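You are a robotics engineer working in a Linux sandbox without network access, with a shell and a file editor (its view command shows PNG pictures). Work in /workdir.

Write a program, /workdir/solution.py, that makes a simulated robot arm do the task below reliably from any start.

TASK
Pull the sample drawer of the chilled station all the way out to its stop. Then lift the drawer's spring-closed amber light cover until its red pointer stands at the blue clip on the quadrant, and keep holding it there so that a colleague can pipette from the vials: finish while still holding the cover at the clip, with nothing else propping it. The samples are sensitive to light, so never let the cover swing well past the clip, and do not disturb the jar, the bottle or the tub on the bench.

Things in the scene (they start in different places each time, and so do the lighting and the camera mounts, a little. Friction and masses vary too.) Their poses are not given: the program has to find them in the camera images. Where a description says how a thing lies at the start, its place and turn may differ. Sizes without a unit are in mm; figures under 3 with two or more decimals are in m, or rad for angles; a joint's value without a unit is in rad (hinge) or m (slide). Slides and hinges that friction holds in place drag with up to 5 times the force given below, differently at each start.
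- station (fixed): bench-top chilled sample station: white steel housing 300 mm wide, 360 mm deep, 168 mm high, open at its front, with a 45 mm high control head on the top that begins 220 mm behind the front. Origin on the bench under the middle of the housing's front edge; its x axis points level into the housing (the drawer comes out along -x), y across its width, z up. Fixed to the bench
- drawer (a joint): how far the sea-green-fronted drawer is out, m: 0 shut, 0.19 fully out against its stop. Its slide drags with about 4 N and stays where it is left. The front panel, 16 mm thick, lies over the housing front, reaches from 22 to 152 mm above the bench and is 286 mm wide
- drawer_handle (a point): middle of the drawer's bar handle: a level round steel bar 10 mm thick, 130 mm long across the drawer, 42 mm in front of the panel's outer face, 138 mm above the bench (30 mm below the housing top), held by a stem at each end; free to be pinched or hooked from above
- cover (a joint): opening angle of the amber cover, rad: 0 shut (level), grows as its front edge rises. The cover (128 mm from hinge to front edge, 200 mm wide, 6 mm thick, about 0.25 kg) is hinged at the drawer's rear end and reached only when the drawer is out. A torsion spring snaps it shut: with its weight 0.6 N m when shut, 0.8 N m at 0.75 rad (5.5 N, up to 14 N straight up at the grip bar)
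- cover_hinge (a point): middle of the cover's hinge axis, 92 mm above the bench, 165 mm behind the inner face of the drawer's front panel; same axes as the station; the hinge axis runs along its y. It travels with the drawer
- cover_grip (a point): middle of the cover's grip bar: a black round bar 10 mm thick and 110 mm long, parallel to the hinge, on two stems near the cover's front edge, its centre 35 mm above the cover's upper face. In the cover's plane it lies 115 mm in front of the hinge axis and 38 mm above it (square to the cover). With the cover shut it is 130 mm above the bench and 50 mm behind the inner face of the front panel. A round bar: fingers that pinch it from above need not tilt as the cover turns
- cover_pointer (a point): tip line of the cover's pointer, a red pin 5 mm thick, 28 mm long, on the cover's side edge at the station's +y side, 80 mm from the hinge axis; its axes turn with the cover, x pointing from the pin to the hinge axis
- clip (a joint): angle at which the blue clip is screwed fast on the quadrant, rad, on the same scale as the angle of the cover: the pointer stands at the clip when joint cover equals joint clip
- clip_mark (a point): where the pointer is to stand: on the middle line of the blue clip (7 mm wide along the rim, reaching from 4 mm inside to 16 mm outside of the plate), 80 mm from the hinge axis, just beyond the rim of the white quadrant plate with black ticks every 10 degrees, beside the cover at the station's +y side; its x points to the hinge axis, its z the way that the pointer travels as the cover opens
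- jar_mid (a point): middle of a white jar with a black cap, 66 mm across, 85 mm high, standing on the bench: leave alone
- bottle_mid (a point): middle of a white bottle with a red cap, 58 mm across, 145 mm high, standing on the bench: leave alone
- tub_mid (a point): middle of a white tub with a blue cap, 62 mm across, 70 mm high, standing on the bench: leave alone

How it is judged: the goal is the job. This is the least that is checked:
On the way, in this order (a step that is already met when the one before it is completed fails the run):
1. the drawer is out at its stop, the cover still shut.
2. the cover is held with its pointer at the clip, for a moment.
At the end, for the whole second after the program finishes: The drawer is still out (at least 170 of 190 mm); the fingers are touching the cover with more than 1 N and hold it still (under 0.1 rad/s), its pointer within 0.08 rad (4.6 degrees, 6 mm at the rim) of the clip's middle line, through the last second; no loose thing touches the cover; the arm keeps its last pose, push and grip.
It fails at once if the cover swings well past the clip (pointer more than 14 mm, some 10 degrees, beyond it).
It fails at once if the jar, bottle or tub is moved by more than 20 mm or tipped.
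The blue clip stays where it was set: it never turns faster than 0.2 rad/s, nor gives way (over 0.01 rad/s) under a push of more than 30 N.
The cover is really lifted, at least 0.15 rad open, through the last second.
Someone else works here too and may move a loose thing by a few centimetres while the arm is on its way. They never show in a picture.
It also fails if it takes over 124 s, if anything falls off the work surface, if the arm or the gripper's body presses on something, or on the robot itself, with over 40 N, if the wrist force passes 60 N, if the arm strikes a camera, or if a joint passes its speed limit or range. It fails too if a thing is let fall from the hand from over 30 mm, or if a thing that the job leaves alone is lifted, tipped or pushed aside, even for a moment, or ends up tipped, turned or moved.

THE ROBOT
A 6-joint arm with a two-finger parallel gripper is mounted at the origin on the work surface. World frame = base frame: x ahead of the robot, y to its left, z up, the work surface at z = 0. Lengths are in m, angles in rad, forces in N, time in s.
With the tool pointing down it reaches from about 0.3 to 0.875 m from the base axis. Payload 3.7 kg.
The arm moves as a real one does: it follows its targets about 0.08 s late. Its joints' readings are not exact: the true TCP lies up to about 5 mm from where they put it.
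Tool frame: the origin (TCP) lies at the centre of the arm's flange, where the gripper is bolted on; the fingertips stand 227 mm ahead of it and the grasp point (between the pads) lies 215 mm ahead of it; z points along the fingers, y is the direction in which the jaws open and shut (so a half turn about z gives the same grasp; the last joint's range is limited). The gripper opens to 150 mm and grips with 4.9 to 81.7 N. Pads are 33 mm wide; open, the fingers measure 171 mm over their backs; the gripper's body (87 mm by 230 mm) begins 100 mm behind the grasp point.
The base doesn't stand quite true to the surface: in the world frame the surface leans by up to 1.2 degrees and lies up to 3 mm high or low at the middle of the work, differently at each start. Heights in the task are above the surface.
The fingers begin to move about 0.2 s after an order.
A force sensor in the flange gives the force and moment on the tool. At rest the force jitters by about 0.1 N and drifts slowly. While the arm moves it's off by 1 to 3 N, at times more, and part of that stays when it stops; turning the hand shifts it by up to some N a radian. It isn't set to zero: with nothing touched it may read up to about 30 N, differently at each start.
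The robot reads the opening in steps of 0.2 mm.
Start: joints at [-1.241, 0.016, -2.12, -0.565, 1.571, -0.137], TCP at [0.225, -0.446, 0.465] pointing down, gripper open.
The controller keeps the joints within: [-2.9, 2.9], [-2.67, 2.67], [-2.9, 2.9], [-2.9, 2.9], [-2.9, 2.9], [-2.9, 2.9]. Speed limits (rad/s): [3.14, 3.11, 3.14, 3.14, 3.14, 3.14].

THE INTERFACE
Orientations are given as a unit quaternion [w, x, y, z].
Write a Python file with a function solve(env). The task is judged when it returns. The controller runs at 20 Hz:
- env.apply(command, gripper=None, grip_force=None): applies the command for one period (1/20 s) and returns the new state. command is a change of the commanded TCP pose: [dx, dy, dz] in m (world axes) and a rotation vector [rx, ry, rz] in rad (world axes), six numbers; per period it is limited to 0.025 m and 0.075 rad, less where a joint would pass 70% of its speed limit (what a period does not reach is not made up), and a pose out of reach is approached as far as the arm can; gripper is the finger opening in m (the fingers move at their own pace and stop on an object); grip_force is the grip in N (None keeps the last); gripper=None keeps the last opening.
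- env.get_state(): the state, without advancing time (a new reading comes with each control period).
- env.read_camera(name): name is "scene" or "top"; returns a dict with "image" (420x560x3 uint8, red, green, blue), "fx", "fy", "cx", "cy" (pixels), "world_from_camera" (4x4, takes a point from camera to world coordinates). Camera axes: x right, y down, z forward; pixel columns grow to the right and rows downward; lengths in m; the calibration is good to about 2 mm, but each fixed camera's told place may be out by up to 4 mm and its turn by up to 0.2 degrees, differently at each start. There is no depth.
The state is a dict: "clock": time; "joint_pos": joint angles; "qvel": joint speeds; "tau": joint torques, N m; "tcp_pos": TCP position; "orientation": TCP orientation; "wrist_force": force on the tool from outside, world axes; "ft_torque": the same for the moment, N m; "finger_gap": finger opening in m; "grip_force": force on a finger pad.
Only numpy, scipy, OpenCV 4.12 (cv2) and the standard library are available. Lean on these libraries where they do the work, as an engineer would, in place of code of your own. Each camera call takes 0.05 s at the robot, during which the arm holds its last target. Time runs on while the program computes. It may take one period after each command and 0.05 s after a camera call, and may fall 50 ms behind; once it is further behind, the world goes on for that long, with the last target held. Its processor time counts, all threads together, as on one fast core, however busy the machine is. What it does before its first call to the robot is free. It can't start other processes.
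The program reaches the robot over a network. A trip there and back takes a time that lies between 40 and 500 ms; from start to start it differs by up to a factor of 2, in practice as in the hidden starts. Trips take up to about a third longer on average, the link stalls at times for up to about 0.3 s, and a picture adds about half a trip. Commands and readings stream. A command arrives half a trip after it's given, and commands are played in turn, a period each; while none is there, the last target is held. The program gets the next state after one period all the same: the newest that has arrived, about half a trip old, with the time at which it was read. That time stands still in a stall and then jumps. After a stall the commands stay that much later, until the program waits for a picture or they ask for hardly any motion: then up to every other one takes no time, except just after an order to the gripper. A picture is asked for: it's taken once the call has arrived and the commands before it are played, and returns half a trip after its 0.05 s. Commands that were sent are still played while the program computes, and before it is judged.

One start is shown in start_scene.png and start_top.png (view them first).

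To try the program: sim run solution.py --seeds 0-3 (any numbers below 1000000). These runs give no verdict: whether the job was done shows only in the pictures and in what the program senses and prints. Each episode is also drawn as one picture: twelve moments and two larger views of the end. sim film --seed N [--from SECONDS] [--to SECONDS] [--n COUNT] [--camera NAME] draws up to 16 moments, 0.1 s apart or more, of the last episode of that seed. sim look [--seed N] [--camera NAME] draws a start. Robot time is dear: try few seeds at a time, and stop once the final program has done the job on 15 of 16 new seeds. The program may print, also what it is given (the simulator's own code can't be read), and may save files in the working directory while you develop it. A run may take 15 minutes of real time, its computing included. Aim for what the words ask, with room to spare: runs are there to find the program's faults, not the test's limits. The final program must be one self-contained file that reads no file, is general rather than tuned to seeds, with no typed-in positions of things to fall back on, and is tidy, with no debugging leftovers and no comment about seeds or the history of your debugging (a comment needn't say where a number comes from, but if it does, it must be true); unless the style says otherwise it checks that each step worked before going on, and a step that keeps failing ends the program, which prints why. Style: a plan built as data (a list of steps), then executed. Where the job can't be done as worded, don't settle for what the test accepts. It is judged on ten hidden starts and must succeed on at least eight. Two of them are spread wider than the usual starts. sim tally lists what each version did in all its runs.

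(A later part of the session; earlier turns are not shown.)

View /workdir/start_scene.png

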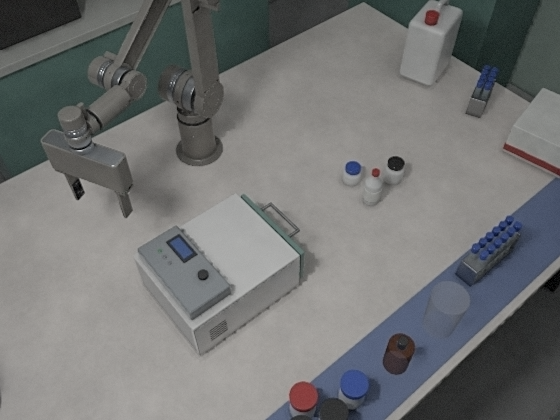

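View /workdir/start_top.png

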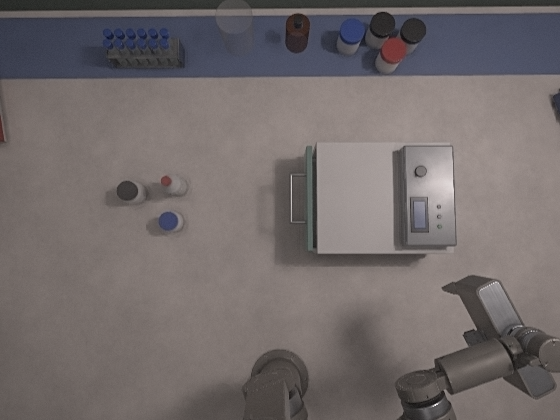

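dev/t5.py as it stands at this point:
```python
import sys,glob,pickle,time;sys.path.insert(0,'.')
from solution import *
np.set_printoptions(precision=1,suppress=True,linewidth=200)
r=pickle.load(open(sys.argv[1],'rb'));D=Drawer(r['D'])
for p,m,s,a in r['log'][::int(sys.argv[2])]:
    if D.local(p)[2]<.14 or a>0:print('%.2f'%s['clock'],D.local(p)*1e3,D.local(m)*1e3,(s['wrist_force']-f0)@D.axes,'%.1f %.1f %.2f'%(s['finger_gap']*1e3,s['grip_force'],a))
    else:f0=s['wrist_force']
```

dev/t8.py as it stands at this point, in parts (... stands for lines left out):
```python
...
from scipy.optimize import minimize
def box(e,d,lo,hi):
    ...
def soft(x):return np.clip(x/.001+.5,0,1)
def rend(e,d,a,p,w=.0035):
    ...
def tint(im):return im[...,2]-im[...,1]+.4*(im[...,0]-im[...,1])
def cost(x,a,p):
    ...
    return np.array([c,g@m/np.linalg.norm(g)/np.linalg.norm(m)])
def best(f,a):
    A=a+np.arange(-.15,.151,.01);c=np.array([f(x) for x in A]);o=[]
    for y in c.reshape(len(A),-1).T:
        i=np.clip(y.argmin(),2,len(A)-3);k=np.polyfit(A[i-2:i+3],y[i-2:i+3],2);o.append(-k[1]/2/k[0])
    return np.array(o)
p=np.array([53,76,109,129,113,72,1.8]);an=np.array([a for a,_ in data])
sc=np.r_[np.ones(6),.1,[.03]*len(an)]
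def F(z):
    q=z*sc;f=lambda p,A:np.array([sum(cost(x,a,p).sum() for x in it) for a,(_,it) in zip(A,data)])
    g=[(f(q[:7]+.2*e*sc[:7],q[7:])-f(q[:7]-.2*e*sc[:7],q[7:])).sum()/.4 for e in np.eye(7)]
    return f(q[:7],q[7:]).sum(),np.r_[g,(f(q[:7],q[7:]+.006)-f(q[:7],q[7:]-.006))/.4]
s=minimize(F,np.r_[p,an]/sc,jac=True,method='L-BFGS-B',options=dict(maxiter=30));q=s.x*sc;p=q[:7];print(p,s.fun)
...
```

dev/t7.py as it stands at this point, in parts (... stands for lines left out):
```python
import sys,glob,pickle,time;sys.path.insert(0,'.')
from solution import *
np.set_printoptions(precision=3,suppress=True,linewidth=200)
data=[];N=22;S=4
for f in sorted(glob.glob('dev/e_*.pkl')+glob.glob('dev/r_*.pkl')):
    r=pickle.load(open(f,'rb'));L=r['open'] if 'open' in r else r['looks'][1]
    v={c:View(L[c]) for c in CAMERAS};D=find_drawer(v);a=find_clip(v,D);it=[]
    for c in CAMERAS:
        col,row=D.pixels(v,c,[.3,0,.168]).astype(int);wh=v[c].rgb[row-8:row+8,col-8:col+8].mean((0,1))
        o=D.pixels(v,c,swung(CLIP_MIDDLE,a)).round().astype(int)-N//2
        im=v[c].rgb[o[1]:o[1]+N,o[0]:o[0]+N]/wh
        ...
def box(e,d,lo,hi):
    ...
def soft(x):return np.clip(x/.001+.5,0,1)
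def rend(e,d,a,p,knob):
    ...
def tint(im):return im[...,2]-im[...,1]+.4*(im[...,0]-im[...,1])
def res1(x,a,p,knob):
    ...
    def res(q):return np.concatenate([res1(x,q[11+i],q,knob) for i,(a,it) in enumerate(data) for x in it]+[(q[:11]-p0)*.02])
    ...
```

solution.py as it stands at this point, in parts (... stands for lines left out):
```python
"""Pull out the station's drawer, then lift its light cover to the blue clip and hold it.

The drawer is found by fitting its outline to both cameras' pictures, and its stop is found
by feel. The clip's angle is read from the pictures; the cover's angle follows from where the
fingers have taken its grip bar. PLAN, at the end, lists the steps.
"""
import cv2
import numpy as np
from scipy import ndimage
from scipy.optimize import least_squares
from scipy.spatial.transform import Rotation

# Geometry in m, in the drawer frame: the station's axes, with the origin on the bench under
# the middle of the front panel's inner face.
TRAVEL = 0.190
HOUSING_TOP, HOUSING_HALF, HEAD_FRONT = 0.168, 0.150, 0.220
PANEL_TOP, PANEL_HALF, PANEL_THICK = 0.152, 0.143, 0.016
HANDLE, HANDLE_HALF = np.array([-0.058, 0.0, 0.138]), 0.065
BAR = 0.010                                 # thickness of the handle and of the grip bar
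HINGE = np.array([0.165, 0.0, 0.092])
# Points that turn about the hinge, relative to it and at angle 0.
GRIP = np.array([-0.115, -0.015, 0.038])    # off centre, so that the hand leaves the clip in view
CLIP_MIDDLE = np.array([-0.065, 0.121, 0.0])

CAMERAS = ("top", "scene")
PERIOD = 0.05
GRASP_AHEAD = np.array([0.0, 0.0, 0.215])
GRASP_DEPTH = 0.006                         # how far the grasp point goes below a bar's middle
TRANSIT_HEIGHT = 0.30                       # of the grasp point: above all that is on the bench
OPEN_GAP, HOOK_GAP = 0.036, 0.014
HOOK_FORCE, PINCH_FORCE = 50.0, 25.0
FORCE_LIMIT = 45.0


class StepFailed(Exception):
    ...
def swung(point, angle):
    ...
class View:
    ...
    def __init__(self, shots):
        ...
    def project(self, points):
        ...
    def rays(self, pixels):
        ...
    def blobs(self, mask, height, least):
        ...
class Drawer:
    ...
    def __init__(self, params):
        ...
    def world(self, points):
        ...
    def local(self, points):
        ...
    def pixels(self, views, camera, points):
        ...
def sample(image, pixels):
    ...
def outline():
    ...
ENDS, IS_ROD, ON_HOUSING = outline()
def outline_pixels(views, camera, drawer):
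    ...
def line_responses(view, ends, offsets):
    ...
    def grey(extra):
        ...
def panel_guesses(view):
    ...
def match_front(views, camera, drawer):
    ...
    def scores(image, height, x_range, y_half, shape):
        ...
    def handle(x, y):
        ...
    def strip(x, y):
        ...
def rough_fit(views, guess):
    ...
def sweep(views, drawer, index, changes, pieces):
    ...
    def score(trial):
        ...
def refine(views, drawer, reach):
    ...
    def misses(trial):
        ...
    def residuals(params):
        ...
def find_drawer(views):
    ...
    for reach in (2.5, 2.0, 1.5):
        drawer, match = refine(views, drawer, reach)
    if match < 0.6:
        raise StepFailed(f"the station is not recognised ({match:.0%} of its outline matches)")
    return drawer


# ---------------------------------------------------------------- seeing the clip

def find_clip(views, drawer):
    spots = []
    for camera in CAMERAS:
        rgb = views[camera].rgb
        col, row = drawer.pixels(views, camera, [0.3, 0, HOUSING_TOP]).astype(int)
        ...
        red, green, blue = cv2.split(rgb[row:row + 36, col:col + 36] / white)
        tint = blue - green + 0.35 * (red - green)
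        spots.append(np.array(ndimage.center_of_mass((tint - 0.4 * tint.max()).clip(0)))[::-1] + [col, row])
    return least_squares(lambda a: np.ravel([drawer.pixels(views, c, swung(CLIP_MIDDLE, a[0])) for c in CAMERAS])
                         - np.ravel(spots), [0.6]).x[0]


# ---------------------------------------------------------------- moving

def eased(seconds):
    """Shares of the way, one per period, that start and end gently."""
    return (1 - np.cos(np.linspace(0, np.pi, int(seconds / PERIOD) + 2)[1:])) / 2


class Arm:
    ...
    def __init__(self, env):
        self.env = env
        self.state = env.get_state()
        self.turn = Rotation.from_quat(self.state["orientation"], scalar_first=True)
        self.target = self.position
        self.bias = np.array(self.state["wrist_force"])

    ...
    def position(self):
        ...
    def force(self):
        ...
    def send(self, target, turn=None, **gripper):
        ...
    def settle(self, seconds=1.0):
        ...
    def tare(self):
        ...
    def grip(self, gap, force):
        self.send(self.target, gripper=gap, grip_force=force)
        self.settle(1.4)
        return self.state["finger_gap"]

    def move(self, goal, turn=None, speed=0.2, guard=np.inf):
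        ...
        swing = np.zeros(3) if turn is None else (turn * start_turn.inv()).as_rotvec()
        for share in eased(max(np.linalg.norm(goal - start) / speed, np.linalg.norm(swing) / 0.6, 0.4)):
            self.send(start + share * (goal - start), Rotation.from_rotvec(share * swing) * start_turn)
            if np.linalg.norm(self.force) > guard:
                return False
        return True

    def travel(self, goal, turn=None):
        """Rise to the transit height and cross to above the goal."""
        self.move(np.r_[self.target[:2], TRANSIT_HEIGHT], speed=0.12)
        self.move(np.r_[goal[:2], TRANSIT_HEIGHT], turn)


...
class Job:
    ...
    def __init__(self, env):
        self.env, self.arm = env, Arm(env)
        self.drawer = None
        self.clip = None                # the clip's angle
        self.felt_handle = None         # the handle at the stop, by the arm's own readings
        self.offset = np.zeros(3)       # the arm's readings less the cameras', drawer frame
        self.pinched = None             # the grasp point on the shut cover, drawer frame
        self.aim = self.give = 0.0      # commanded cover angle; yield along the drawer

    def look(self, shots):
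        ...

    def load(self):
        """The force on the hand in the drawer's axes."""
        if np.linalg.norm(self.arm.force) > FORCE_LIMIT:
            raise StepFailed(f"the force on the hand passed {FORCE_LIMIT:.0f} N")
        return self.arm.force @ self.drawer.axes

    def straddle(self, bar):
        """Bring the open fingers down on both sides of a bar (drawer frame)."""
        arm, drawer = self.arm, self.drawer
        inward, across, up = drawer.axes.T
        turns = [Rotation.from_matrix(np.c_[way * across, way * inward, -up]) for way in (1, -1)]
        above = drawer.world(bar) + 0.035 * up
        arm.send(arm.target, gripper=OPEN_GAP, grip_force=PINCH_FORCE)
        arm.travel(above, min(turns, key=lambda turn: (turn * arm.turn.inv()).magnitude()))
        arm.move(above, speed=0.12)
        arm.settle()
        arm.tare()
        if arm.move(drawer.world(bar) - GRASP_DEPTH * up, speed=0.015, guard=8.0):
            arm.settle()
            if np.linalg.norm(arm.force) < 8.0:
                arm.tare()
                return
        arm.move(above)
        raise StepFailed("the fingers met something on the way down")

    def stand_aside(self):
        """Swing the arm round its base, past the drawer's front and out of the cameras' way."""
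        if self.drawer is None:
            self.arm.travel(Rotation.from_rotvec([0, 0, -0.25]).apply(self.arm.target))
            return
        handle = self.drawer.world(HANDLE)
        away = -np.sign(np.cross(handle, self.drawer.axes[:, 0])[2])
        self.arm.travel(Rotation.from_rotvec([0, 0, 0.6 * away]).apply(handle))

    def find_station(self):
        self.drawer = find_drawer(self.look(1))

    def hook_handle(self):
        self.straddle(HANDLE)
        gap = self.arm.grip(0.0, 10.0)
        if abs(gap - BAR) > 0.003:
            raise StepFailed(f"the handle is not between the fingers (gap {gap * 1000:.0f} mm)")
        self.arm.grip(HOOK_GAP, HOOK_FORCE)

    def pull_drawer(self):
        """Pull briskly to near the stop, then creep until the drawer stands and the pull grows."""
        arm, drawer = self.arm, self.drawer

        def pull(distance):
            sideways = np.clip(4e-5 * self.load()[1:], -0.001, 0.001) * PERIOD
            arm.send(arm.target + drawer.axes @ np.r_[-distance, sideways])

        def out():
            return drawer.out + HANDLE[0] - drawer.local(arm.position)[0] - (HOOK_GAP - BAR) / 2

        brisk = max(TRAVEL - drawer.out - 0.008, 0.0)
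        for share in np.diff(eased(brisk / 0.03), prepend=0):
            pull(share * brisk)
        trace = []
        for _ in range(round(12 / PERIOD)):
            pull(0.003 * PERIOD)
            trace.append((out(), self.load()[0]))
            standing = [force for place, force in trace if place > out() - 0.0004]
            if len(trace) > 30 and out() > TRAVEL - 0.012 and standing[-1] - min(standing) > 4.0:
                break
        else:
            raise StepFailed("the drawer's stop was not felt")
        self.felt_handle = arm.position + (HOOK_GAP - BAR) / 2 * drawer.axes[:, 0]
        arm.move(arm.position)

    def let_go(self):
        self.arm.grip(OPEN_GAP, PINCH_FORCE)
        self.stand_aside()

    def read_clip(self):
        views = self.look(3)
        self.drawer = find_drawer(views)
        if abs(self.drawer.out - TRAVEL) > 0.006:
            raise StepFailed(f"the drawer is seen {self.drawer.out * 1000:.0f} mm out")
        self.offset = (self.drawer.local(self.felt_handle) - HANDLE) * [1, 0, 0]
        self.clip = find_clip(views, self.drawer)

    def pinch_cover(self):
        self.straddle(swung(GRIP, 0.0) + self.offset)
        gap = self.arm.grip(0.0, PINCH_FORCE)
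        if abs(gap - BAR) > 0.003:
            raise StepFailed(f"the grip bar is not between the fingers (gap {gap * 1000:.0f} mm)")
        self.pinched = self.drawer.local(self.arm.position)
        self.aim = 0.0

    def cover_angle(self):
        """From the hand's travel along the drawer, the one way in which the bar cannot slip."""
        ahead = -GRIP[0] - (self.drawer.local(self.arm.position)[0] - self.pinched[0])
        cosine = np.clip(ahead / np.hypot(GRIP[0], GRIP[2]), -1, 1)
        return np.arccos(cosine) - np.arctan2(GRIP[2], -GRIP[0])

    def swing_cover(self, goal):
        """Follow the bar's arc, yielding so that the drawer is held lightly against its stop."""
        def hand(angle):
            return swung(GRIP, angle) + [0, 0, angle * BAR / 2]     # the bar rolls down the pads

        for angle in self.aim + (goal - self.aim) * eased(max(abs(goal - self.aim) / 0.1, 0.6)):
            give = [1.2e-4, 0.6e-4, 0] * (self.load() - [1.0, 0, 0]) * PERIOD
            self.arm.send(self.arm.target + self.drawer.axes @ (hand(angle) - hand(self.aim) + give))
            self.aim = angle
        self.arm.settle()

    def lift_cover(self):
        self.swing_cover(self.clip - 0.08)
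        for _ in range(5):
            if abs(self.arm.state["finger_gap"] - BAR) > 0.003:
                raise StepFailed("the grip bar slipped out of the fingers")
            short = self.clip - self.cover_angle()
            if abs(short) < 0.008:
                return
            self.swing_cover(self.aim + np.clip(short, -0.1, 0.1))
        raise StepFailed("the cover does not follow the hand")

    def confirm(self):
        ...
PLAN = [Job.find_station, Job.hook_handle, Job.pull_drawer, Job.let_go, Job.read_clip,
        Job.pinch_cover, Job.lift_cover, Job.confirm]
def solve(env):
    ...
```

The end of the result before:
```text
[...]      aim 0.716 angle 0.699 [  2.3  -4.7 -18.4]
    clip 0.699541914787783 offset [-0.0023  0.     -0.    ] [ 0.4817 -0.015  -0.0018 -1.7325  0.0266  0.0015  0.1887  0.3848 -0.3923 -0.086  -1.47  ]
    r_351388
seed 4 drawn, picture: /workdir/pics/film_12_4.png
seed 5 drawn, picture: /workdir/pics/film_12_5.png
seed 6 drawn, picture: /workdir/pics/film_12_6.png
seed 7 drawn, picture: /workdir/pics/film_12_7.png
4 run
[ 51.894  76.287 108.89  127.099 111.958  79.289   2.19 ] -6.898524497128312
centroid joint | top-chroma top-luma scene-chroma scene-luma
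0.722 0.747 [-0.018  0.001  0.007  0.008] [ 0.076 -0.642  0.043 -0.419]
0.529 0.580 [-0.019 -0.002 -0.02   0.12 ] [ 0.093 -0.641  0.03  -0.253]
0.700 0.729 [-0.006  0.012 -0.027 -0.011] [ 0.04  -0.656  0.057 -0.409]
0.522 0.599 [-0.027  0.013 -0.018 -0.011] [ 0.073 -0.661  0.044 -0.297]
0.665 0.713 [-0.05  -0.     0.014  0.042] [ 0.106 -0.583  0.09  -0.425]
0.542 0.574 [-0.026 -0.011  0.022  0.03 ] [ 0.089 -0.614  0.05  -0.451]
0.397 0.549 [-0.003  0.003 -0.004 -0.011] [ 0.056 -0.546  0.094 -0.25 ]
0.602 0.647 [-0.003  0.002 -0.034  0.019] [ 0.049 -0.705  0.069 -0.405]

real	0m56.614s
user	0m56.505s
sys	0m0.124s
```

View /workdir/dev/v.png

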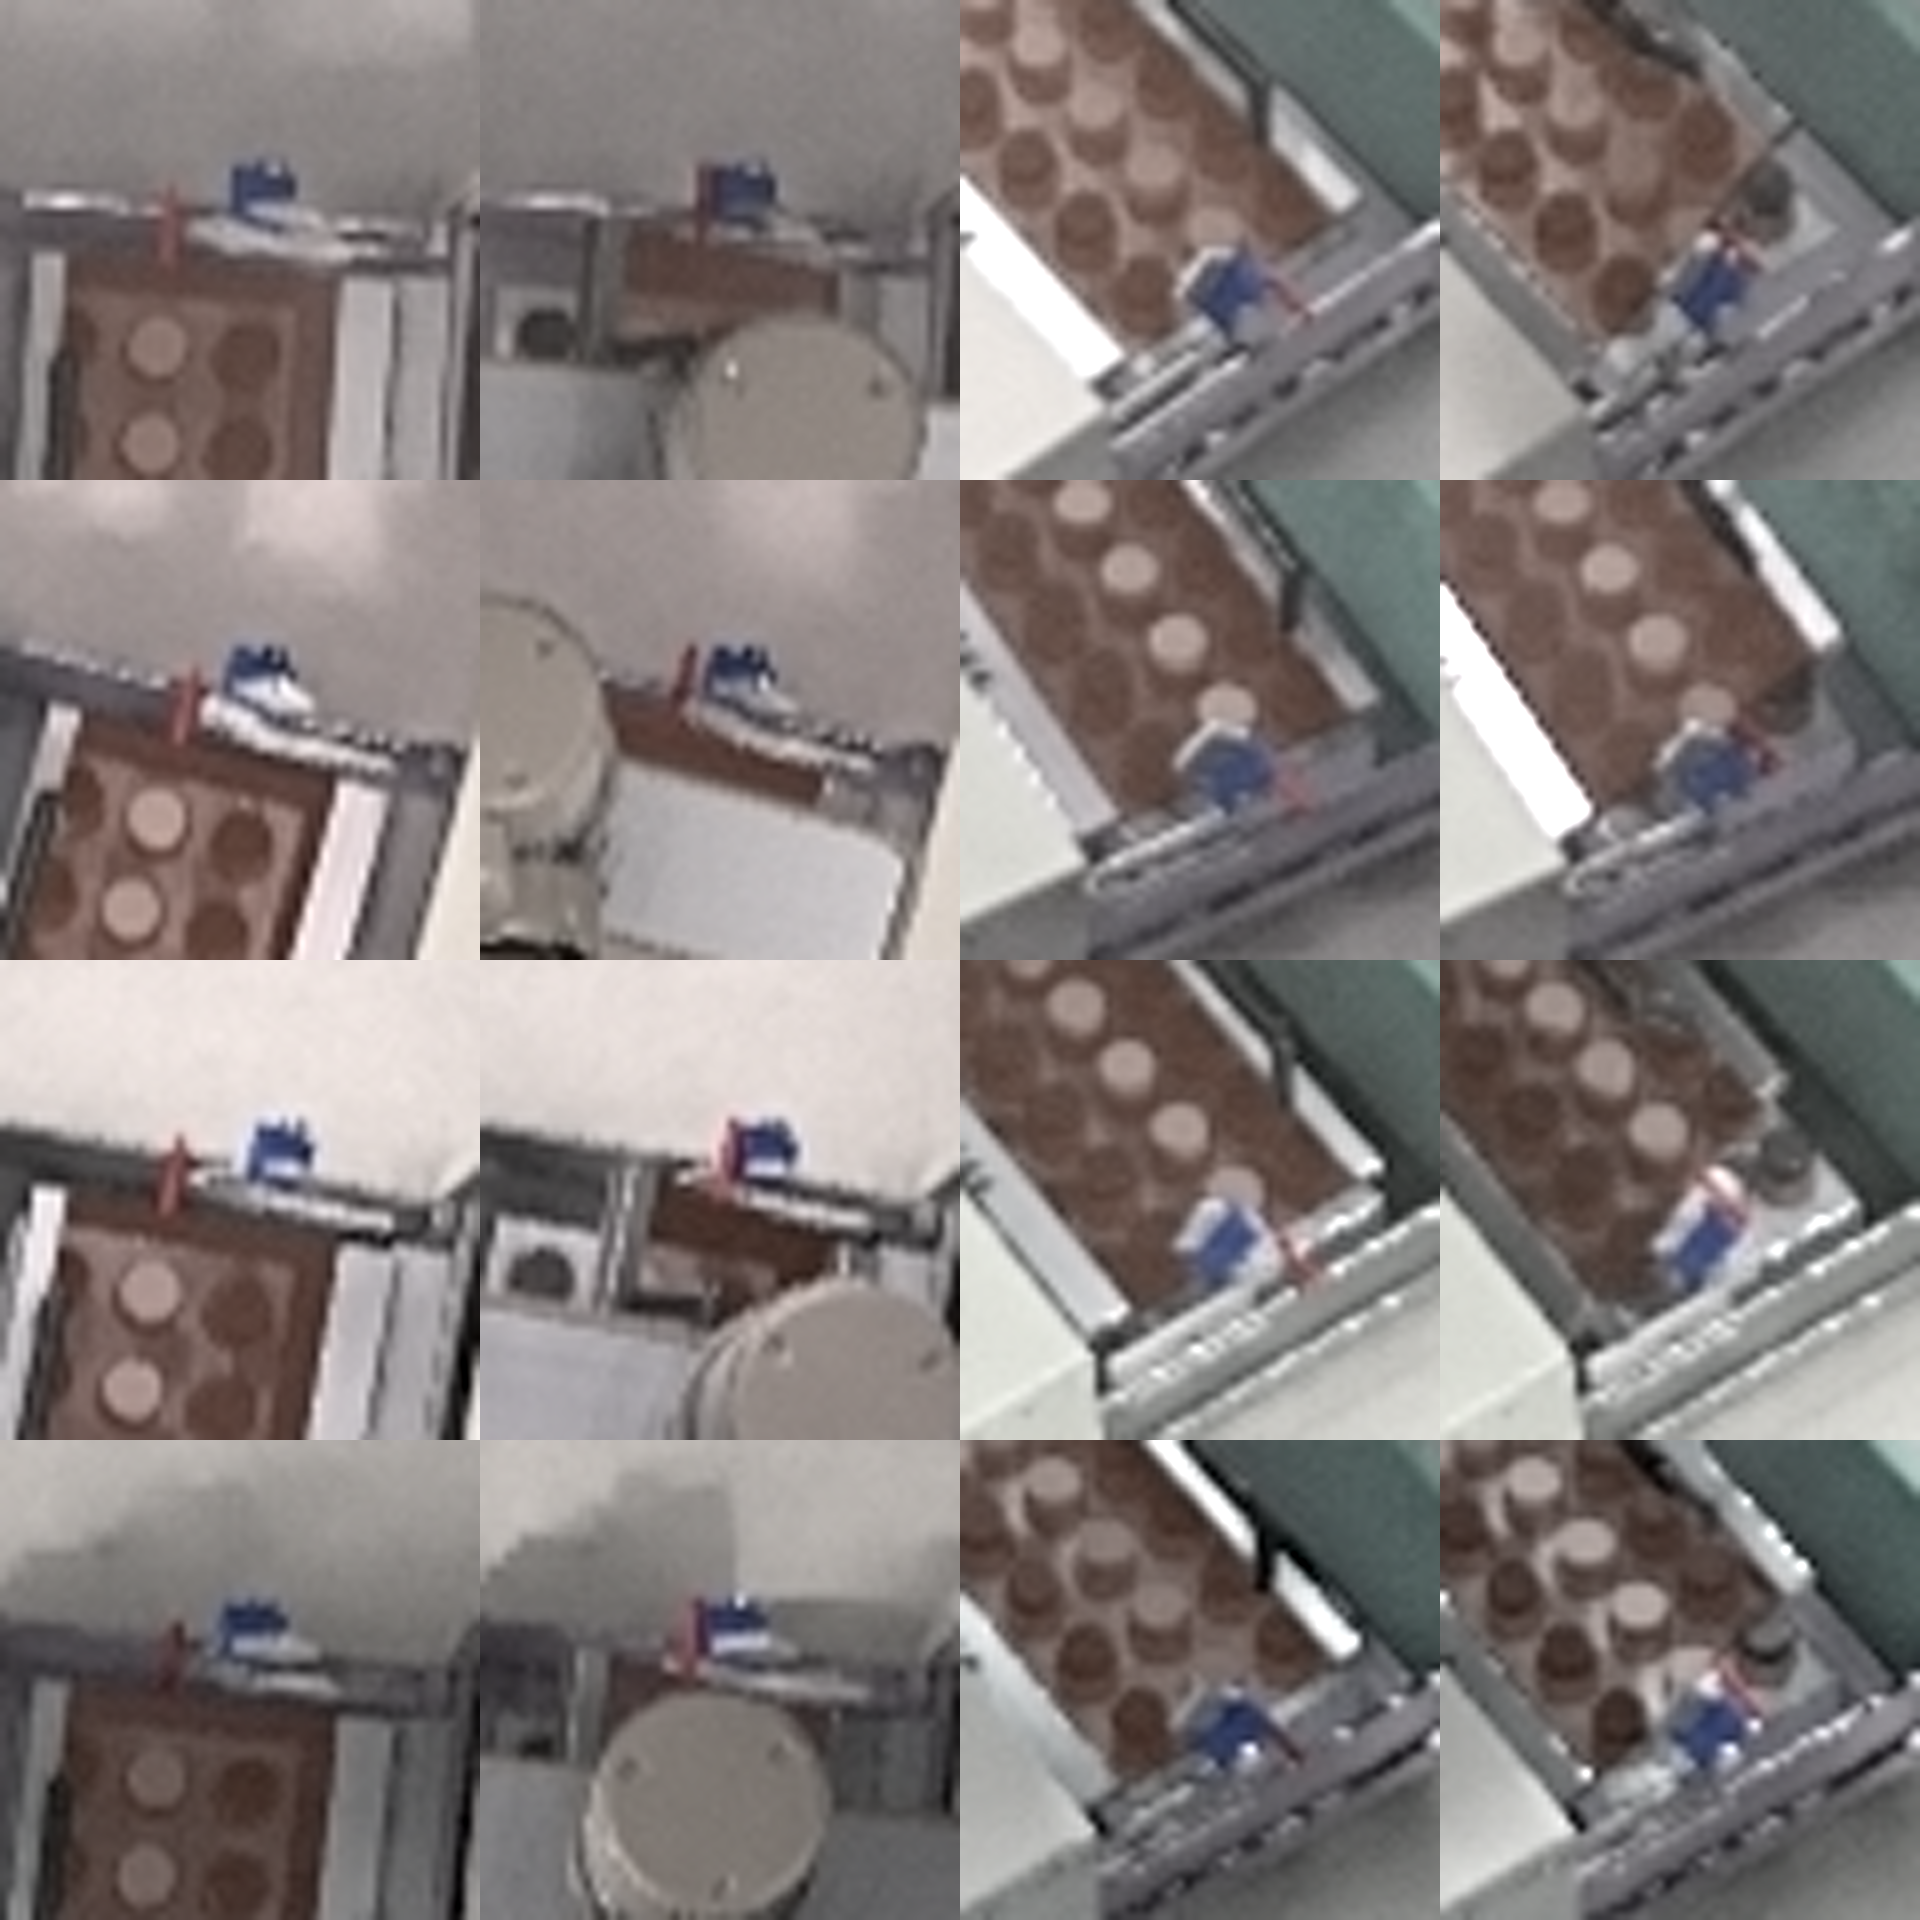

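```bash
cd /workdir; cat > dev/t9.py <<'E'
exec(open('dev/t8.py').read().split('p=np.array([53')[0])
for p in ([52,76,108,128,112,76,2.1],[52,76,108,128,112,74,2.1],[53,77,108,128,112,76,2.1],[51,75,108,128,112,76,2.1],[50,74,108,128,112,74,2.1],[54,76,108,128,112,76,2.1],[50,76,108,128,112,76,2.1],[52,76,107,127,111,76,2.1],[52,77,107,127,111,76,2.1],[52,76,106,126,110,76,2.1],[52,76,109,129,113,76,2.1]):
    p=np.array(p);o=[];c=[]
    for a,it in data:
        def f(a):
            k=np.ravel([cost(x,a,p) for x in it]);return np.r_[k.sum(),k]
        b=best(f,max(a+.04,.55));o.append(b);c.append(f(b[0]))
    o=np.array(o);d=o[:,1:]-o[:,:1];print(p[:6],o[:,0],'bias',d.mean(0),'sd',d.std(0),np.mean(c,0))
E
cat > dev/t10.py <<'E'
import sys,glob,pickle,time;sys.path.insert(0,'.')
from solution import *
np.set_printoptions(precision=3,suppress=True,linewidth=200)
rows=[]
for f in sorted(glob.glob('dev/r_*.pkl')):
    r=pickle.load(open(f,'rb'));D=Drawer(r['D']);a=r['marks'][-1][1];q=[]
    V=[{c:View(L[c]) for c in CAMERAS} for L in (r['looks'][1],r['looks'][-1])]
    for c in CAMERAS:
        for v,an in zip(V,(0,a)):
            y,x=np.mgrid[.14:.09:250j,-.025:.025:251j]
            P=swung([-.08,0,0],an)+np.dstack([x,y,0*x])
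            im=cv2.remap(v[c].rgb[...,::-1]*1.5,D.pixels(v,c,P).astype(np.float32),None,cv2.INTER_LANCZOS4)
            im[::3,125]=(0,255,0);im[[60,200],::3]=(0,255,0);q.append(im)
    rows.append(np.hstack(q));print(f,a)
cv2.imwrite('dev/v.png',np.vstack(rows).clip(0,255).astype(np.uint8))
E
OMP_NUM_THREADS=1 python3 dev/t9.py; python3 dev/t10.py; python3 dev/t5.py dev/r_420949.pkl 8|tail -42
```

View /workdir/dev/v.png

```text
[ 52.  76. 108. 128. 112.  76.] [0.747 0.581 0.729 0.595 0.712 0.575 0.552 0.646] bias [-0.023  0.     0.008  0.027] sd [0.015 0.008 0.017 0.046] [-0.813  0.079 -0.604  0.056 -0.345]
[ 52.  76. 108. 128. 112.  74.] [0.745 0.579 0.727 0.592 0.71  0.572 0.547 0.645] bias [-0.022  0.001  0.008  0.023] sd [0.015 0.009 0.017 0.047] [-0.755  0.084 -0.575  0.055 -0.319]
[ 53.  77. 108. 128. 112.  76.] [0.757 0.593 0.739 0.609 0.721 0.586 0.563 0.659] bias [-0.018  0.001 -0.     0.006] sd [0.013 0.008 0.018 0.025] [-0.789  0.075 -0.595  0.056 -0.325]
[ 51.  75. 108. 128. 112.  76.] [0.74  0.569 0.719 0.58  0.706 0.565 0.542 0.635] bias [-0.031 -0.001  0.018  0.034] sd [0.016 0.008 0.017 0.046] [-0.797  0.087 -0.605  0.072 -0.352]
[ 50.  74. 108. 128. 112.  74.] [0.73  0.555 0.706 0.562 0.697 0.55  0.528 0.621] bias [-0.035 -0.002  0.029  0.033] sd [0.018 0.008 0.02  0.047] [-0.708  0.101 -0.576  0.085 -0.319]
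[ 54.  76. 108. 128. 112.  76.] [0.754 0.588 0.734 0.601 0.722 0.583 0.56  0.658] bias [-0.022 -0.     0.006  0.038] sd [0.015 0.008 0.017 0.046] [-0.767  0.08  -0.589  0.061 -0.318]
[ 50.  76. 108. 128. 112.  76.] [0.743 0.577 0.722 0.589 0.709 0.57  0.547 0.637] bias [-0.026  0.     0.011  0.024] sd [0.016 0.009 0.015 0.041] [-0.779  0.084 -0.597  0.064 -0.329]
[ 52.  76. 107. 127. 111.  76.] [0.748 0.583 0.728 0.594 0.716 0.574 0.563 0.65 ] bias [-0.021  0.013 -0.024 -0.   ] sd [0.015 0.006 0.023 0.039] [-0.739  0.097 -0.537  0.054 -0.352]
[ 52.  77. 107. 127. 111.  76.] [0.754 0.592 0.735 0.604 0.72  0.582 0.571 0.657] bias [-0.016  0.013 -0.035 -0.005] sd [0.013 0.005 0.032 0.04 ] [-0.73   0.092 -0.542  0.056 -0.336]
[ 52.  76. 106. 126. 110.  76.] [0.745 0.586 0.727 0.597 0.714 0.575 0.578 0.653] bias [-0.018  0.032 -0.057 -0.033] sd [0.012 0.012 0.036 0.031] [-0.558  0.126 -0.41   0.066 -0.34 ]
[ 52.  76. 109. 129. 113.  76.] [0.747 0.575 0.73  0.594 0.711 0.572 0.542 0.646] bias [-0.025 -0.012  0.039  0.068] sd [0.015 0.01  0.023 0.09 ] [-0.764  0.076 -0.596  0.073 -0.317]
dev/r_351388.pkl 0.6985228419838907
dev/r_363464.pkl 0.5209867276733289
dev/r_371062.pkl 0.6642209650222799
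dev/r_375267.pkl 0.535596453370969
dev/r_381601.pkl 0.39362621053821145
dev/r_420949.pkl 0.6029798700719915
38.92 [ 47.2 -15.  128.6] [ 47.5 -14.6 138. ] [ 0.5 -0.1  0.5] 35.9 0.0 0.00
39.31 [ 47.2 -15.  124.5] [ 47.4 -14.6 130.7] [ 0.4 -0.3 -0.1] 35.9 0.0 0.00
39.73 [ 47.2 -15.  124. ] [ 47.4 -14.6 125.6] [ 1.  -0.9  0.1] 35.9 0.0 0.00
40.13 [ 47.2 -15.  124. ] [ 47.4 -14.6 124.6] [ 0.9 -0.2  0.2] 35.9 0.0 0.00
40.52 [ 47.2 -15.  124. ] [ 47.4 -14.6 124.6] [ 0.7 -0.4  0.2] 35.9 0.0 0.00
40.93 [ 47.2 -15.  124. ] [ 47.4 -14.6 124.6] [ 0.6 -0.3  0.2] 35.9 0.0 0.00
41.30 [ 47.2 -15.  124. ] [ 47.4 -14.6 124.6] [ 0.7 -0.6  0.2] 35.9 0.0 0.00
41.73 [ 47.2 -15.  124. ] [ 46.9 -14.6 124.6] [ 0.1 -0.7  0.4] 9.6 25.0 0.00
42.13 [ 47.2 -15.  124. ] [ 46.9 -14.6 124.6] [ 0.1 -0.5  0.4] 9.6 25.0 0.00
42.53 [ 47.2 -15.  124.2] [ 46.9 -14.6 124.6] [ 0.2 -0.6  0.5] 9.6 25.0 0.00
42.93 [ 47.7 -15.  126. ] [ 46.9 -14.6 124.6] [-0.  -0.3  0.5] 9.6 25.0 0.02
43.33 [ 48.8 -14.9 129.4] [ 47.2 -14.6 125.5] [ 1.9  7.3 -6.5] 9.6 25.0 0.05
43.59 [ 50.7 -14.7 134.2] [ 48.  -14.6 127.9] [ 2.2  8.6 -8.5] 9.6 25.0 0.09
44.11 [ 53.2 -14.5 140.1] [ 49.2 -14.6 131.2] [ 0.7  8.  -8.6] 9.6 25.0 0.14
44.53 [ 56.5 -14.3 146.6] [ 51.4 -14.5 136.8] [ 0.8  8.  -8.7] 9.6 25.0 0.20
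44.92 [ 60.3 -14.1 153.3] [ 54.1 -14.4 142.8] [ 0.2  7.5 -9.1] 9.6 25.0 0.26
45.33 [ 64.5 -13.9 159.8] [ 57.6 -14.3 149.4] [-0.7  7.7 -8.7] 9.6 25.0 0.32
45.73 [ 68.8 -13.7 165.7] [ 61.4 -14.2 155.8] [-0.8  7.5 -8.6] 9.6 25.0 0.38
46.12 [ 72.8 -13.6 170.6] [ 65.5 -14.1 161.9] [-1.2  6.4 -8.6] 9.6 25.0 0.43
46.53 [ 76.2 -13.4 174.5] [ 69.6 -14.  167.3] [-1.5  6.2 -9.7] 9.6 25.0 0.47
46.90 [ 78.7 -13.2 177.2] [ 72.9 -13.9 171.3] [-1.6  6.  -9.1] 9.6 25.0 0.50
47.30 [ 80.  -13.1 178.7] [ 75.8 -13.9 174.5] [-2.5  5.4 -9. ] 9.6 25.0 0.52
47.73 [ 80.2 -13.  178.9] [ 77.8 -13.8 176.6] [-2.8  5.  -8.3] 9.6 25.0 0.52
47.93 [ 80.2 -13.  178.9] [ 78.4 -13.8 177.1] [-1.8  5.4 -9. ] 9.6 25.0 0.52
48.53 [ 80.2 -13.  178.9] [ 78.4 -13.8 177.2] [-2.   5.1 -8.2] 9.6 25.0 0.52
48.94 [ 81.9 -12.9 180.7] [ 78.4 -13.8 177.2] [-1.7  4.7 -8.6] 9.6 25.0 0.54
49.33 [ 87.3 -12.8 185.4] [ 79.6 -13.8 178.4] [-2.4  4.6 -9.1] 9.6 25.0 0.60
49.73 [ 89.1 -12.7 187. ] [ 84.3 -13.7 182.7] [-3.5  3.1 -8.6] 9.6 25.0 0.62
50.14 [ 89.1 -12.7 187. ] [ 87.  -13.7 185.1] [-4.1  3.1 -8.3] 9.6 25.0 0.62
50.52 [ 89.1 -12.7 187. ] [ 87.  -13.7 185.1] [-3.9  3.  -8.4] 9.6 25.0 0.62
50.93 [ 89.6 -12.6 187.5] [ 87.  -13.7 185.1] [-4.   3.  -8.6] 9.6 25.0 0.63
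51.34 [ 90.4 -12.6 188.4] [ 87.3 -13.7 185.4] [-3.7  3.4 -9.5] 9.6 25.0 0.64
51.73 [ 90.4 -12.6 188.4] [ 89.2 -13.6 186.9] [-4.1 -2.3 -7.8] 9.6 25.0 0.64
52.12 [ 90.4 -12.6 188.4] [ 89.9 -13.5 187.5] [-4.8 -4.  -8. ] 9.6 25.0 0.64
52.54 [ 90.  -12.6 188.1] [ 89.9 -13.5 187.5] [-4.7 -4.  -7.9] 9.6 25.0 0.64
52.92 [ 88.7 -12.7 187.4] [ 89.9 -13.5 187.5] [-4.6 -4.  -8. ] 9.6 25.0 0.63
53.33 [ 88.7 -12.7 187.4] [ 89.8 -13.5 187.5] [ -0.9  -4.3 -12.5] 9.6 25.0 0.63
53.73 [ 88.7 -12.7 187.4] [ 89.6 -13.5 187.3] [ -0.2  -5.9 -12.1] 9.6 25.0 0.63
54.12 [ 88.6 -12.7 187.3] [ 89.6 -13.5 187.3] [ -0.3  -6.  -12.1] 9.6 25.0 0.63
54.52 [ 87.7 -12.9 186.8] [ 89.6 -13.5 187.3] [  0.4  -5.2 -13.4] 9.6 25.0 0.62
54.92 [ 87.7 -12.9 186.7] [ 88.9 -13.5 186.8] [  1.8  -5.1 -13.3] 9.6 25.0 0.62
55.34 [ 87.7 -12.9 186.7] [ 88.8 -13.5 186.7] [  2.   -5.  -13.2] 9.6 25.0 0.62
```

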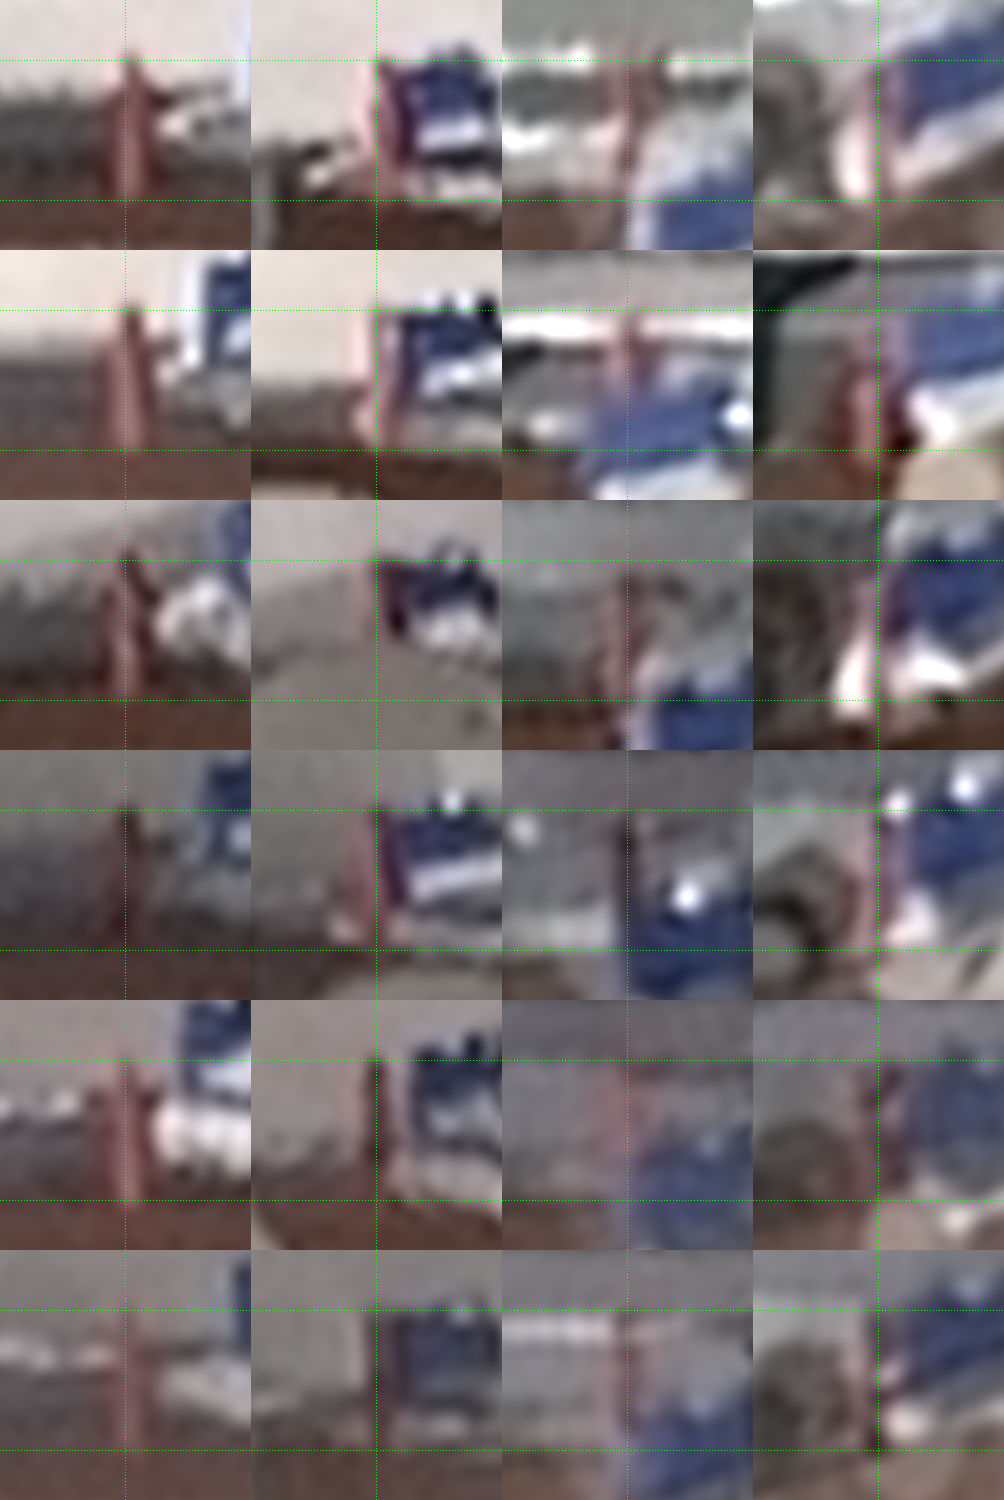

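```bash
cd /workdir; cp solution.py dev/old_solution.py; python3 - <<'E'
s=open('solution.py').read()
def rep(a,b):
    global s
    assert s.count(a)==1,a
    s=s.replace(a,b)
def between(a,b,new):
    global s
    i=s.index(a);j=s.index(b,i) if b else len(s)
    s=s[:i]+new+s[j:]
rep('import cv2\n','from typing import Callable, NamedTuple\n\nimport cv2\n')
between('# Points that turn','CAMERAS =','''PLATE_FACES, PLATE_RADIUS = (0.1105, 0.1135), 0.076     # the quadrant plate
# Parts that turn about the hinge, relative to it and at angle 0; boxes by two corners.
GRIP = np.array([-0.115, -0.015, 0.038])    # off centre, so that the hand leaves the clip in view
CLIP_BOX = np.array([[-0.076, 0.108, -0.0035], [-0.052, 0.128, 0.0035]])
POINTER_BOX = np.array([[-0.0822, 0.100, -0.0022], [-0.0778, 0.128, 0.0022]])
COVER_BOX = np.array([[-0.118, -0.100, -0.003], [-0.016, 0.100, 0.003]])
# Things to leave alone: height, radius, and a test for the cap's colour (the bench is 1, 1, 1).
BYSTANDERS = {
    "jar": (0.085, 0.033, lambda r, g, b: r + g + b < 1.5),
    "bottle": (0.145, 0.029, lambda r, g, b: r > 1.4 * g),
    "tub": (0.070, 0.031, lambda r, g, b: b > 1.4 * r),
}

''')
rep('TRANSIT_HEIGHT = 0.30  ','TRANSIT_HEIGHT = 0.28  ')
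between('# ---------------------------------------------------------------- seeing the clip','# ---------------------------------------------------------------- moving','''def clearances(view, drawer):
    """For each cap in sight: its container's name and distance from the drawer's way out."""
    colours = cv2.split(view.rgb / np.median(view.rgb, axis=(0, 1)))
    to_go = TRAVEL - drawer.out
    swept = ((-PANEL_THICK - to_go, PANEL_HALF), (HANDLE[0] - BAR - to_go, HANDLE_HALF + BAR))
    for name, (height, radius, is_cap) in BYSTANDERS.items():
        for points in view.blobs(is_cap(*colours), height, 40):
            x, y, _ = drawer.local(points.mean(axis=0))
            narrow, wide = 2 * np.sqrt(np.abs(np.linalg.eigvalsh(np.cov(points[:, :2].T))))
            if x < HANDLE[0] and 0.75 * wide < narrow and wide < 1.2 * radius:
                yield name, min(np.hypot(max(front - x, 0), max(abs(y) - half, 0))
                                for front, half in swept) - radius


# ---------------------------------------------------------------- seeing the clip and pointer

class QuadrantPatch:
    """The pixels round the quadrant in one camera, to be compared with rendered parts."""

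    SIZE, FINE = 32, 3          # pixels across; rays across a pixel
    COLOUR_BLUR = 2.1           # pixels: the cameras blur colour far more than brightness

    def __init__(self, views, camera, drawer):
        view = views[camera]
        col, row = drawer.pixels(views, camera, [TRAVEL + 0.1, 0.1, HOUSING_TOP]).astype(int)
        white = view.rgb[row - 8:row + 8, col - 8:col + 8].mean(axis=(0, 1))
        middle = drawer.pixels(views, camera, swung(CLIP_BOX.mean(axis=0), 0.65))
        col, row = corner = middle.round().astype(int) - self.SIZE // 2
        red, green, blue = cv2.split(view.rgb[row:row + self.SIZE, col:col + self.SIZE] / white)
        self.blue = blue - green + 0.4 * (red - green)      # blind to the amber cover
        self.red = red - green + 0.28 * (blue - green)      # blind to the blue clip
        self.slopes = np.ravel(np.gradient(np.log(red + 0.1)))
        steps = (np.arange(self.SIZE * self.FINE) + 0.5) / self.FINE - 0.5
        pixels = np.dstack(np.meshgrid(steps, steps)).reshape(-1, 2) + corner - drawer.shift[camera]
        self.eye, self.rays = drawer.local(view.eye) - HINGE, view.rays(pixels) @ drawer.axes

    def render(self, box, angle):
        """The share of each pixel that a turned box covers, where the plate does not hide it."""
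        def ramp(value, width):
            return np.clip(value / width + 0.5, 0, 1)

        turn = Rotation.from_rotvec([0, angle, 0]).as_matrix()
        depths = (box[:, None] - self.eye @ turn) / (self.rays @ turn)
        enter, leave = depths.min(axis=0).max(axis=1), depths.max(axis=0).min(axis=1)
        hidden = 0.0
        for face in PLATE_FACES:
            depth = (face - self.eye[1]) / self.rays[:, 1]
            x, _, z = (self.eye + depth[:, None] * self.rays).T
            on_plate = ramp(PLATE_RADIUS - np.hypot(x, z), 0.001)
            hidden = np.maximum(hidden, on_plate * ramp(enter - depth, 0.003))
        share = ramp(leave - enter, 0.002) * (1 - hidden)
        return share.reshape(self.SIZE, self.FINE, self.SIZE, self.FINE).mean(axis=(1, 3))

    def colour_match(self, tint, parts):
        """The share of a tint's variance that the rendered parts explain."""
        blurred = [cv2.GaussianBlur(part, (0, 0), self.COLOUR_BLUR).ravel() for part in parts]
        columns = np.transpose([part - part.mean() for part in blurred])
        tint = tint.ravel() - tint.mean()
        return 1 - nnls(columns, tint)[1] ** 2 / (tint @ tint)

    def edge_match(self, part):
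        """How well the picture's edges agree with those of a dark rendered part."""
        slopes = np.ravel(np.gradient(-cv2.GaussianBlur(part, (0, 0), 0.4)))
        return slopes @ self.slopes / (np.linalg.norm(slopes) * np.linalg.norm(self.slopes))


def find_clip(views, drawer):
    """The clip's angle from three cues: its edges from the top and its colour in each camera."""
    top, scene = patches = [QuadrantPatch(views, camera, drawer) for camera in CAMERAS]
    pointers = [patch.render(POINTER_BOX, 0.0) for patch in patches]

    def cues(angle):
        clips = [patch.render(CLIP_BOX, angle) for patch in patches]
        return (top.edge_match(clips[0]),
                top.colour_match(top.blue, [clips[0], pointers[0] * (1 - clips[0])]),
                scene.colour_match(scene.blue, [clips[1], pointers[1] * (1 - clips[1])]))

    angles = max(np.arange(0.15, 1.2, 0.04), key=lambda a: sum(cues(a))) + np.arange(-0.12, 0.121, 0.005)
    matches = np.array([cues(angle) for angle in angles])
    readings = angles[matches.argmax(axis=0)]
    agreed = np.abs(readings - np.median(readings)) < 0.06
    if agreed.sum() < 2 or matches[:, 1:].max() < 0.5:
        raise StepFailed(f"the clip is not seen clearly (readings {readings.round(2)} rad)")
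    return np.average(readings, weights=agreed * [2, 1, 1])


def find_pointer(views, drawer, clip):
    """The pointer's angle from its colour in both cameras."""
    patches = [QuadrantPatch(views, camera, drawer) for camera in CAMERAS]
    unhidden = [1 - patch.render(CLIP_BOX, clip) for patch in patches]

    def match(angle):
        return sum(patch.colour_match(patch.red, [patch.render(POINTER_BOX, angle),
                                                  patch.render(COVER_BOX, angle) * free])
                   for patch, free in zip(patches, unhidden))

    return max(np.arange(0.0, clip + 0.3, 0.01), key=match)


''')
rep('import least_squares','import least_squares, nnls')
rep('''    def travel(self''','''    def arrive(self, goal, turn):
        """Go to a goal in free space, and make up for motion that the controller left out."""
        for _ in range(3):
            self.move(goal, turn, speed=0.12)
            self.settle()
            askew = (turn * self.orientation.inv()).magnitude()
            if np.linalg.norm(self.position - goal) < 0.003 and askew < 0.02:
                return
            self.target, self.turn = self.position, self.orientation
        raise StepFailed(f"the arm does not reach {goal.round(3)}")

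    def travel(self''')
between('        self.turn = Rotation.from_quat','    @property\n    def force','''        self.target, self.turn = self.position, self.orientation
        self.bias = np.array(self.state["wrist_force"])

    @property
    def orientation(self):
        return Rotation.from_quat(self.state["orientation"], scalar_first=True)

    @property
    def position(self):
        return self.state["tcp_pos"] + self.orientation.apply(GRASP_AHEAD)

''')
rep('''        self.settle(1.4)
        return self.state["finger_gap"]
''','''        self.settle(1.4)
''')
rep("self.aim = self.give = 0.0      # commanded cover angle; yield along the drawer","self.aim = 0.0                  # the commanded cover angle")
rep('''    def straddle(''','''    def expect_gap(self, gap, complaint):
        found = self.arm.state["finger_gap"]
        if abs(found - gap) > 0.003:
            raise StepFailed(f"{complaint} (fingers {found * 1000:.0f} mm apart)")

    def straddle(''')
between('        above = drawer.world(bar)','            arm.settle()\n            if np','''        turn = min(turns, key=lambda option: (option * arm.turn.inv()).magnitude())
        above = drawer.world(bar) + 0.035 * up
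        arm.send(arm.target, gripper=OPEN_GAP, grip_force=PINCH_FORCE)
        arm.travel(above, turn)
        arm.arrive(above, turn)
        arm.tare()
        if arm.move(drawer.world(bar) - GRASP_DEPTH * up, speed=0.012, guard=8.0):
''')
between('    def stand_aside','    def pull_drawer','''    def stand_aside(self):
        """Swing the arm round its base, out of the cameras' view of the drawer."""
        if self.drawer is None:
            start, swing = self.arm.target, 0.25 * np.sign(self.arm.target[1])
        else:
            start = self.drawer.world(HANDLE)
            swing = -0.6 * np.sign(np.cross(start, self.drawer.axes[:, 0])[2])
        self.arm.travel(Rotation.from_rotvec([0, 0, swing]).apply(start))

    def find_station(self):
        views = self.look(1)
        self.drawer = find_drawer(views)
        for name, clearance in clearances(views["top"], self.drawer):
            if clearance < 0:
                raise StepFailed(f"the {name} stands in the drawer's way")

    def hook_handle(self):
        """Feel for the handle, then hold it loosely so that it can slide across the pads."""
        self.straddle(HANDLE)
        self.arm.grip(0.0, 10.0)
        self.expect_gap(BAR, "the handle is not between the fingers")
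        self.arm.grip(HOOK_GAP, HOOK_FORCE)

''')
between('    def let_go','    def cover_angle','''    def let_go(self):
        self.arm.grip(OPEN_GAP, PINCH_FORCE)
        self.expect_gap(OPEN_GAP, "the hand did not open")
        self.stand_aside()

    def read_clip(self):
        views = self.look(3)
        self.drawer = find_drawer(views)
        if abs(self.drawer.out - TRAVEL) > 0.006:
            raise StepFailed(f"the drawer is seen {self.drawer.out * 1000:.0f} mm out")
        self.offset = (self.drawer.local(self.felt_handle) - HANDLE) * [1, 0, 0]
        self.clip = find_clip(views, self.drawer)

    def pinch_cover(self):
        self.straddle(swung(GRIP, 0.0) + self.offset)
        self.arm.grip(0.0, PINCH_FORCE)
        self.expect_gap(BAR, "the grip bar is not between the fingers")
        self.pinched = self.drawer.local(self.arm.position)
        self.aim = 0.0

''')
rep("[1.2e-4, 0.6e-4, 0] * (self.load() - [1.0, 0, 0])","[1.8e-4, 0.3e-4, 0] * (self.load() - [1.5, 0, 0])")
rep("abs(goal - self.aim) / 0.1, 0.6","abs(goal - self.aim) / 0.08, 0.6")
between('    def lift_cover',None,'''    def expect_held(self):
        self.expect_gap(BAR, "the grip bar has left the fingers")
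        if self.load()[2] > -2.0:
            raise StepFailed("the cover's spring is not felt")

    def lift_cover(self):
        """Swing to just short of the clip, then close in on it by the measured angle."""
        self.swing_cover(self.clip - 0.08)
        for _ in range(6):
            self.expect_held()
            short = self.clip - self.cover_angle()
            if abs(short) < 0.01:
                return
            self.swing_cover(self.aim + np.clip(short, -0.1, 0.1))
        if abs(self.clip - self.cover_angle()) > 0.03:
            raise StepFailed("the cover does not follow the hand")

    def lower_cover(self):
        self.swing_cover(0.02)

    def confirm_hold(self):
        views = self.look(2)
        out = refine(views, self.drawer, 3.0)[0].out
        pointer = find_pointer(views, self.drawer, self.clip)
        self.arm.settle()
        self.expect_held()
        angle = self.cover_angle()
        print(f"drawer {out * 1000:.0f} mm out, clip at {self.clip:.3f} rad, "
              f"cover at {angle:.3f} rad by the arm and {pointer:.2f} rad by the cameras")
        if out < TRAVEL - 0.006:
            raise StepFailed("the drawer has slid back in")
        if abs(angle - self.clip) > 0.04 or abs(pointer - self.clip) > 0.08:
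            raise StepFailed("the pointer is not at the clip")


# ---------------------------------------------------------------- the plan

class Step(NamedTuple):
    name: str
    action: Callable
    tries: int
    before_retry: tuple = ()


PLAN = [
    Step("find the station", Job.find_station, 3, (Job.stand_aside,)),
    Step("hook the handle", Job.hook_handle, 2, (Job.let_go, Job.find_station)),
    Step("pull the drawer to its stop", Job.pull_drawer, 2,
         (Job.let_go, Job.find_station, Job.hook_handle)),
    Step("let go of the handle", Job.let_go, 2),
    Step("check the drawer and read the clip", Job.read_clip, 3),
    Step("pinch the cover's grip bar", Job.pinch_cover, 2, (Job.let_go, Job.read_clip)),
    Step("lift the cover to the clip", Job.lift_cover, 2,
         (Job.lower_cover, Job.let_go, Job.read_clip, Job.pinch_cover)),
    Step("confirm the hold", Job.confirm_hold, 2),
]


def attempt(job, step):
    """Run a step until its checks pass or its tries are used up."""
    for tried in range(step.tries):
        try:
            for action in (step.before_retry if tried else ()) + (step.action,):
                action(job)
            return True
        except StepFailed as failure:
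            print(f"{step.name}, try {tried + 1} of {step.tries}: {failure}")
    return False


def solve(env):
    job = Job(env)
    for step in PLAN:
        if not attempt(job, step):
            print(f"stopped: could not {step.name}")
            return
    print("done: holding the cover at the clip")
''')
open('solution.py','w').write(s)
E
cat > dev/t11.py <<'E'
import sys,glob,pickle,time,os
src=open('solution.py').read().replace("    agreed = np","    print(readings,matches.max(0),end=' ')\n    agreed = np");exec(src)
np.set_printoptions(precision=3,suppress=True,linewidth=200)
for f in sys.argv[1:]:
    r=pickle.load(open(f,'rb'));a=r['marks'][-1][1]
    V=[{c:View(L[c]) for c in CAMERAS} for L in (r['looks'][0],r['looks'][1],r['looks'][-1])]
    D=find_drawer(V[1]);t=time.time();c=find_clip(V[1],D);p=find_pointer(V[2],D,c);t=time.time()-t;E,m=refine(V[2],D,3.)
    print(f[6:12],'clip %.3f kin %.3f seen-kin %.3f'%(c,a,p-a),'out %.4f %.4f dx %.4f m %.2f t %.1f'%(D.out,E.out,D.local(E.world(HANDLE))[0]-HANDLE[0],m,t),[(n,round(float(x),2)) for n,x in clearances(V[0]['top'],find_drawer(V[0]))])
E
OMP_NUM_THREADS=1 python3 dev/t11.py dev/r_*.pkl
```

```text
[0.74  0.72  0.715] [0.493 0.955 0.931] 351388 clip 0.729 kin 0.699 seen-kin 0.041 out 0.1887 0.1879 dx 0.0007 m 0.90 t 1.1 [('jar', 0.15), ('bottle', 0.28), ('tub', 0.24)]
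[0.6   0.575 0.6  ] [0.511 0.836 0.909] 363464 clip 0.594 kin 0.521 seen-kin 0.019 out 0.1900 0.1906 dx 0.0002 m 0.80 t 1.0 [('bottle', 0.22), ('tub', 0.23), ('tub', 0.18)]
[0.705 0.66  0.74 ] [0.453 0.94  0.932] 371062 clip 0.703 kin 0.664 seen-kin 0.036 out 0.1908 0.1913 dx 0.0002 m 0.66 t 1.1 [('jar', 0.08), ('bottle', 0.22), ('tub', 0.2)]
[0.555 0.55  0.615] [0.547 0.835 0.896] 375267 clip 0.553 kin 0.536 seen-kin -0.006 out 0.1883 0.1899 dx -0.0004 m 0.82 t 0.9 [('jar', 0.36), ('jar', 0.14), ('bottle', 0.1), ('tub', 0.16)]
[0.555 0.54  0.575] [0.467 0.902 0.836] 381601 clip 0.556 kin 0.394 seen-kin 0.016 out 0.1896 0.1893 dx 0.0003 m 0.78 t 0.9 [('jar', 0.13), ('bottle', 0.1), ('tub', 0.1)]
[0.645 0.645 0.64 ] [0.571 0.92  0.894] 420949 clip 0.644 kin 0.603 seen-kin 0.077 out 0.1902 0.1900 dx 0.0000 m 0.86 t 1.0 [('jar', 0.36), ('bottle', 0.27), ('tub', 0.13)]
```

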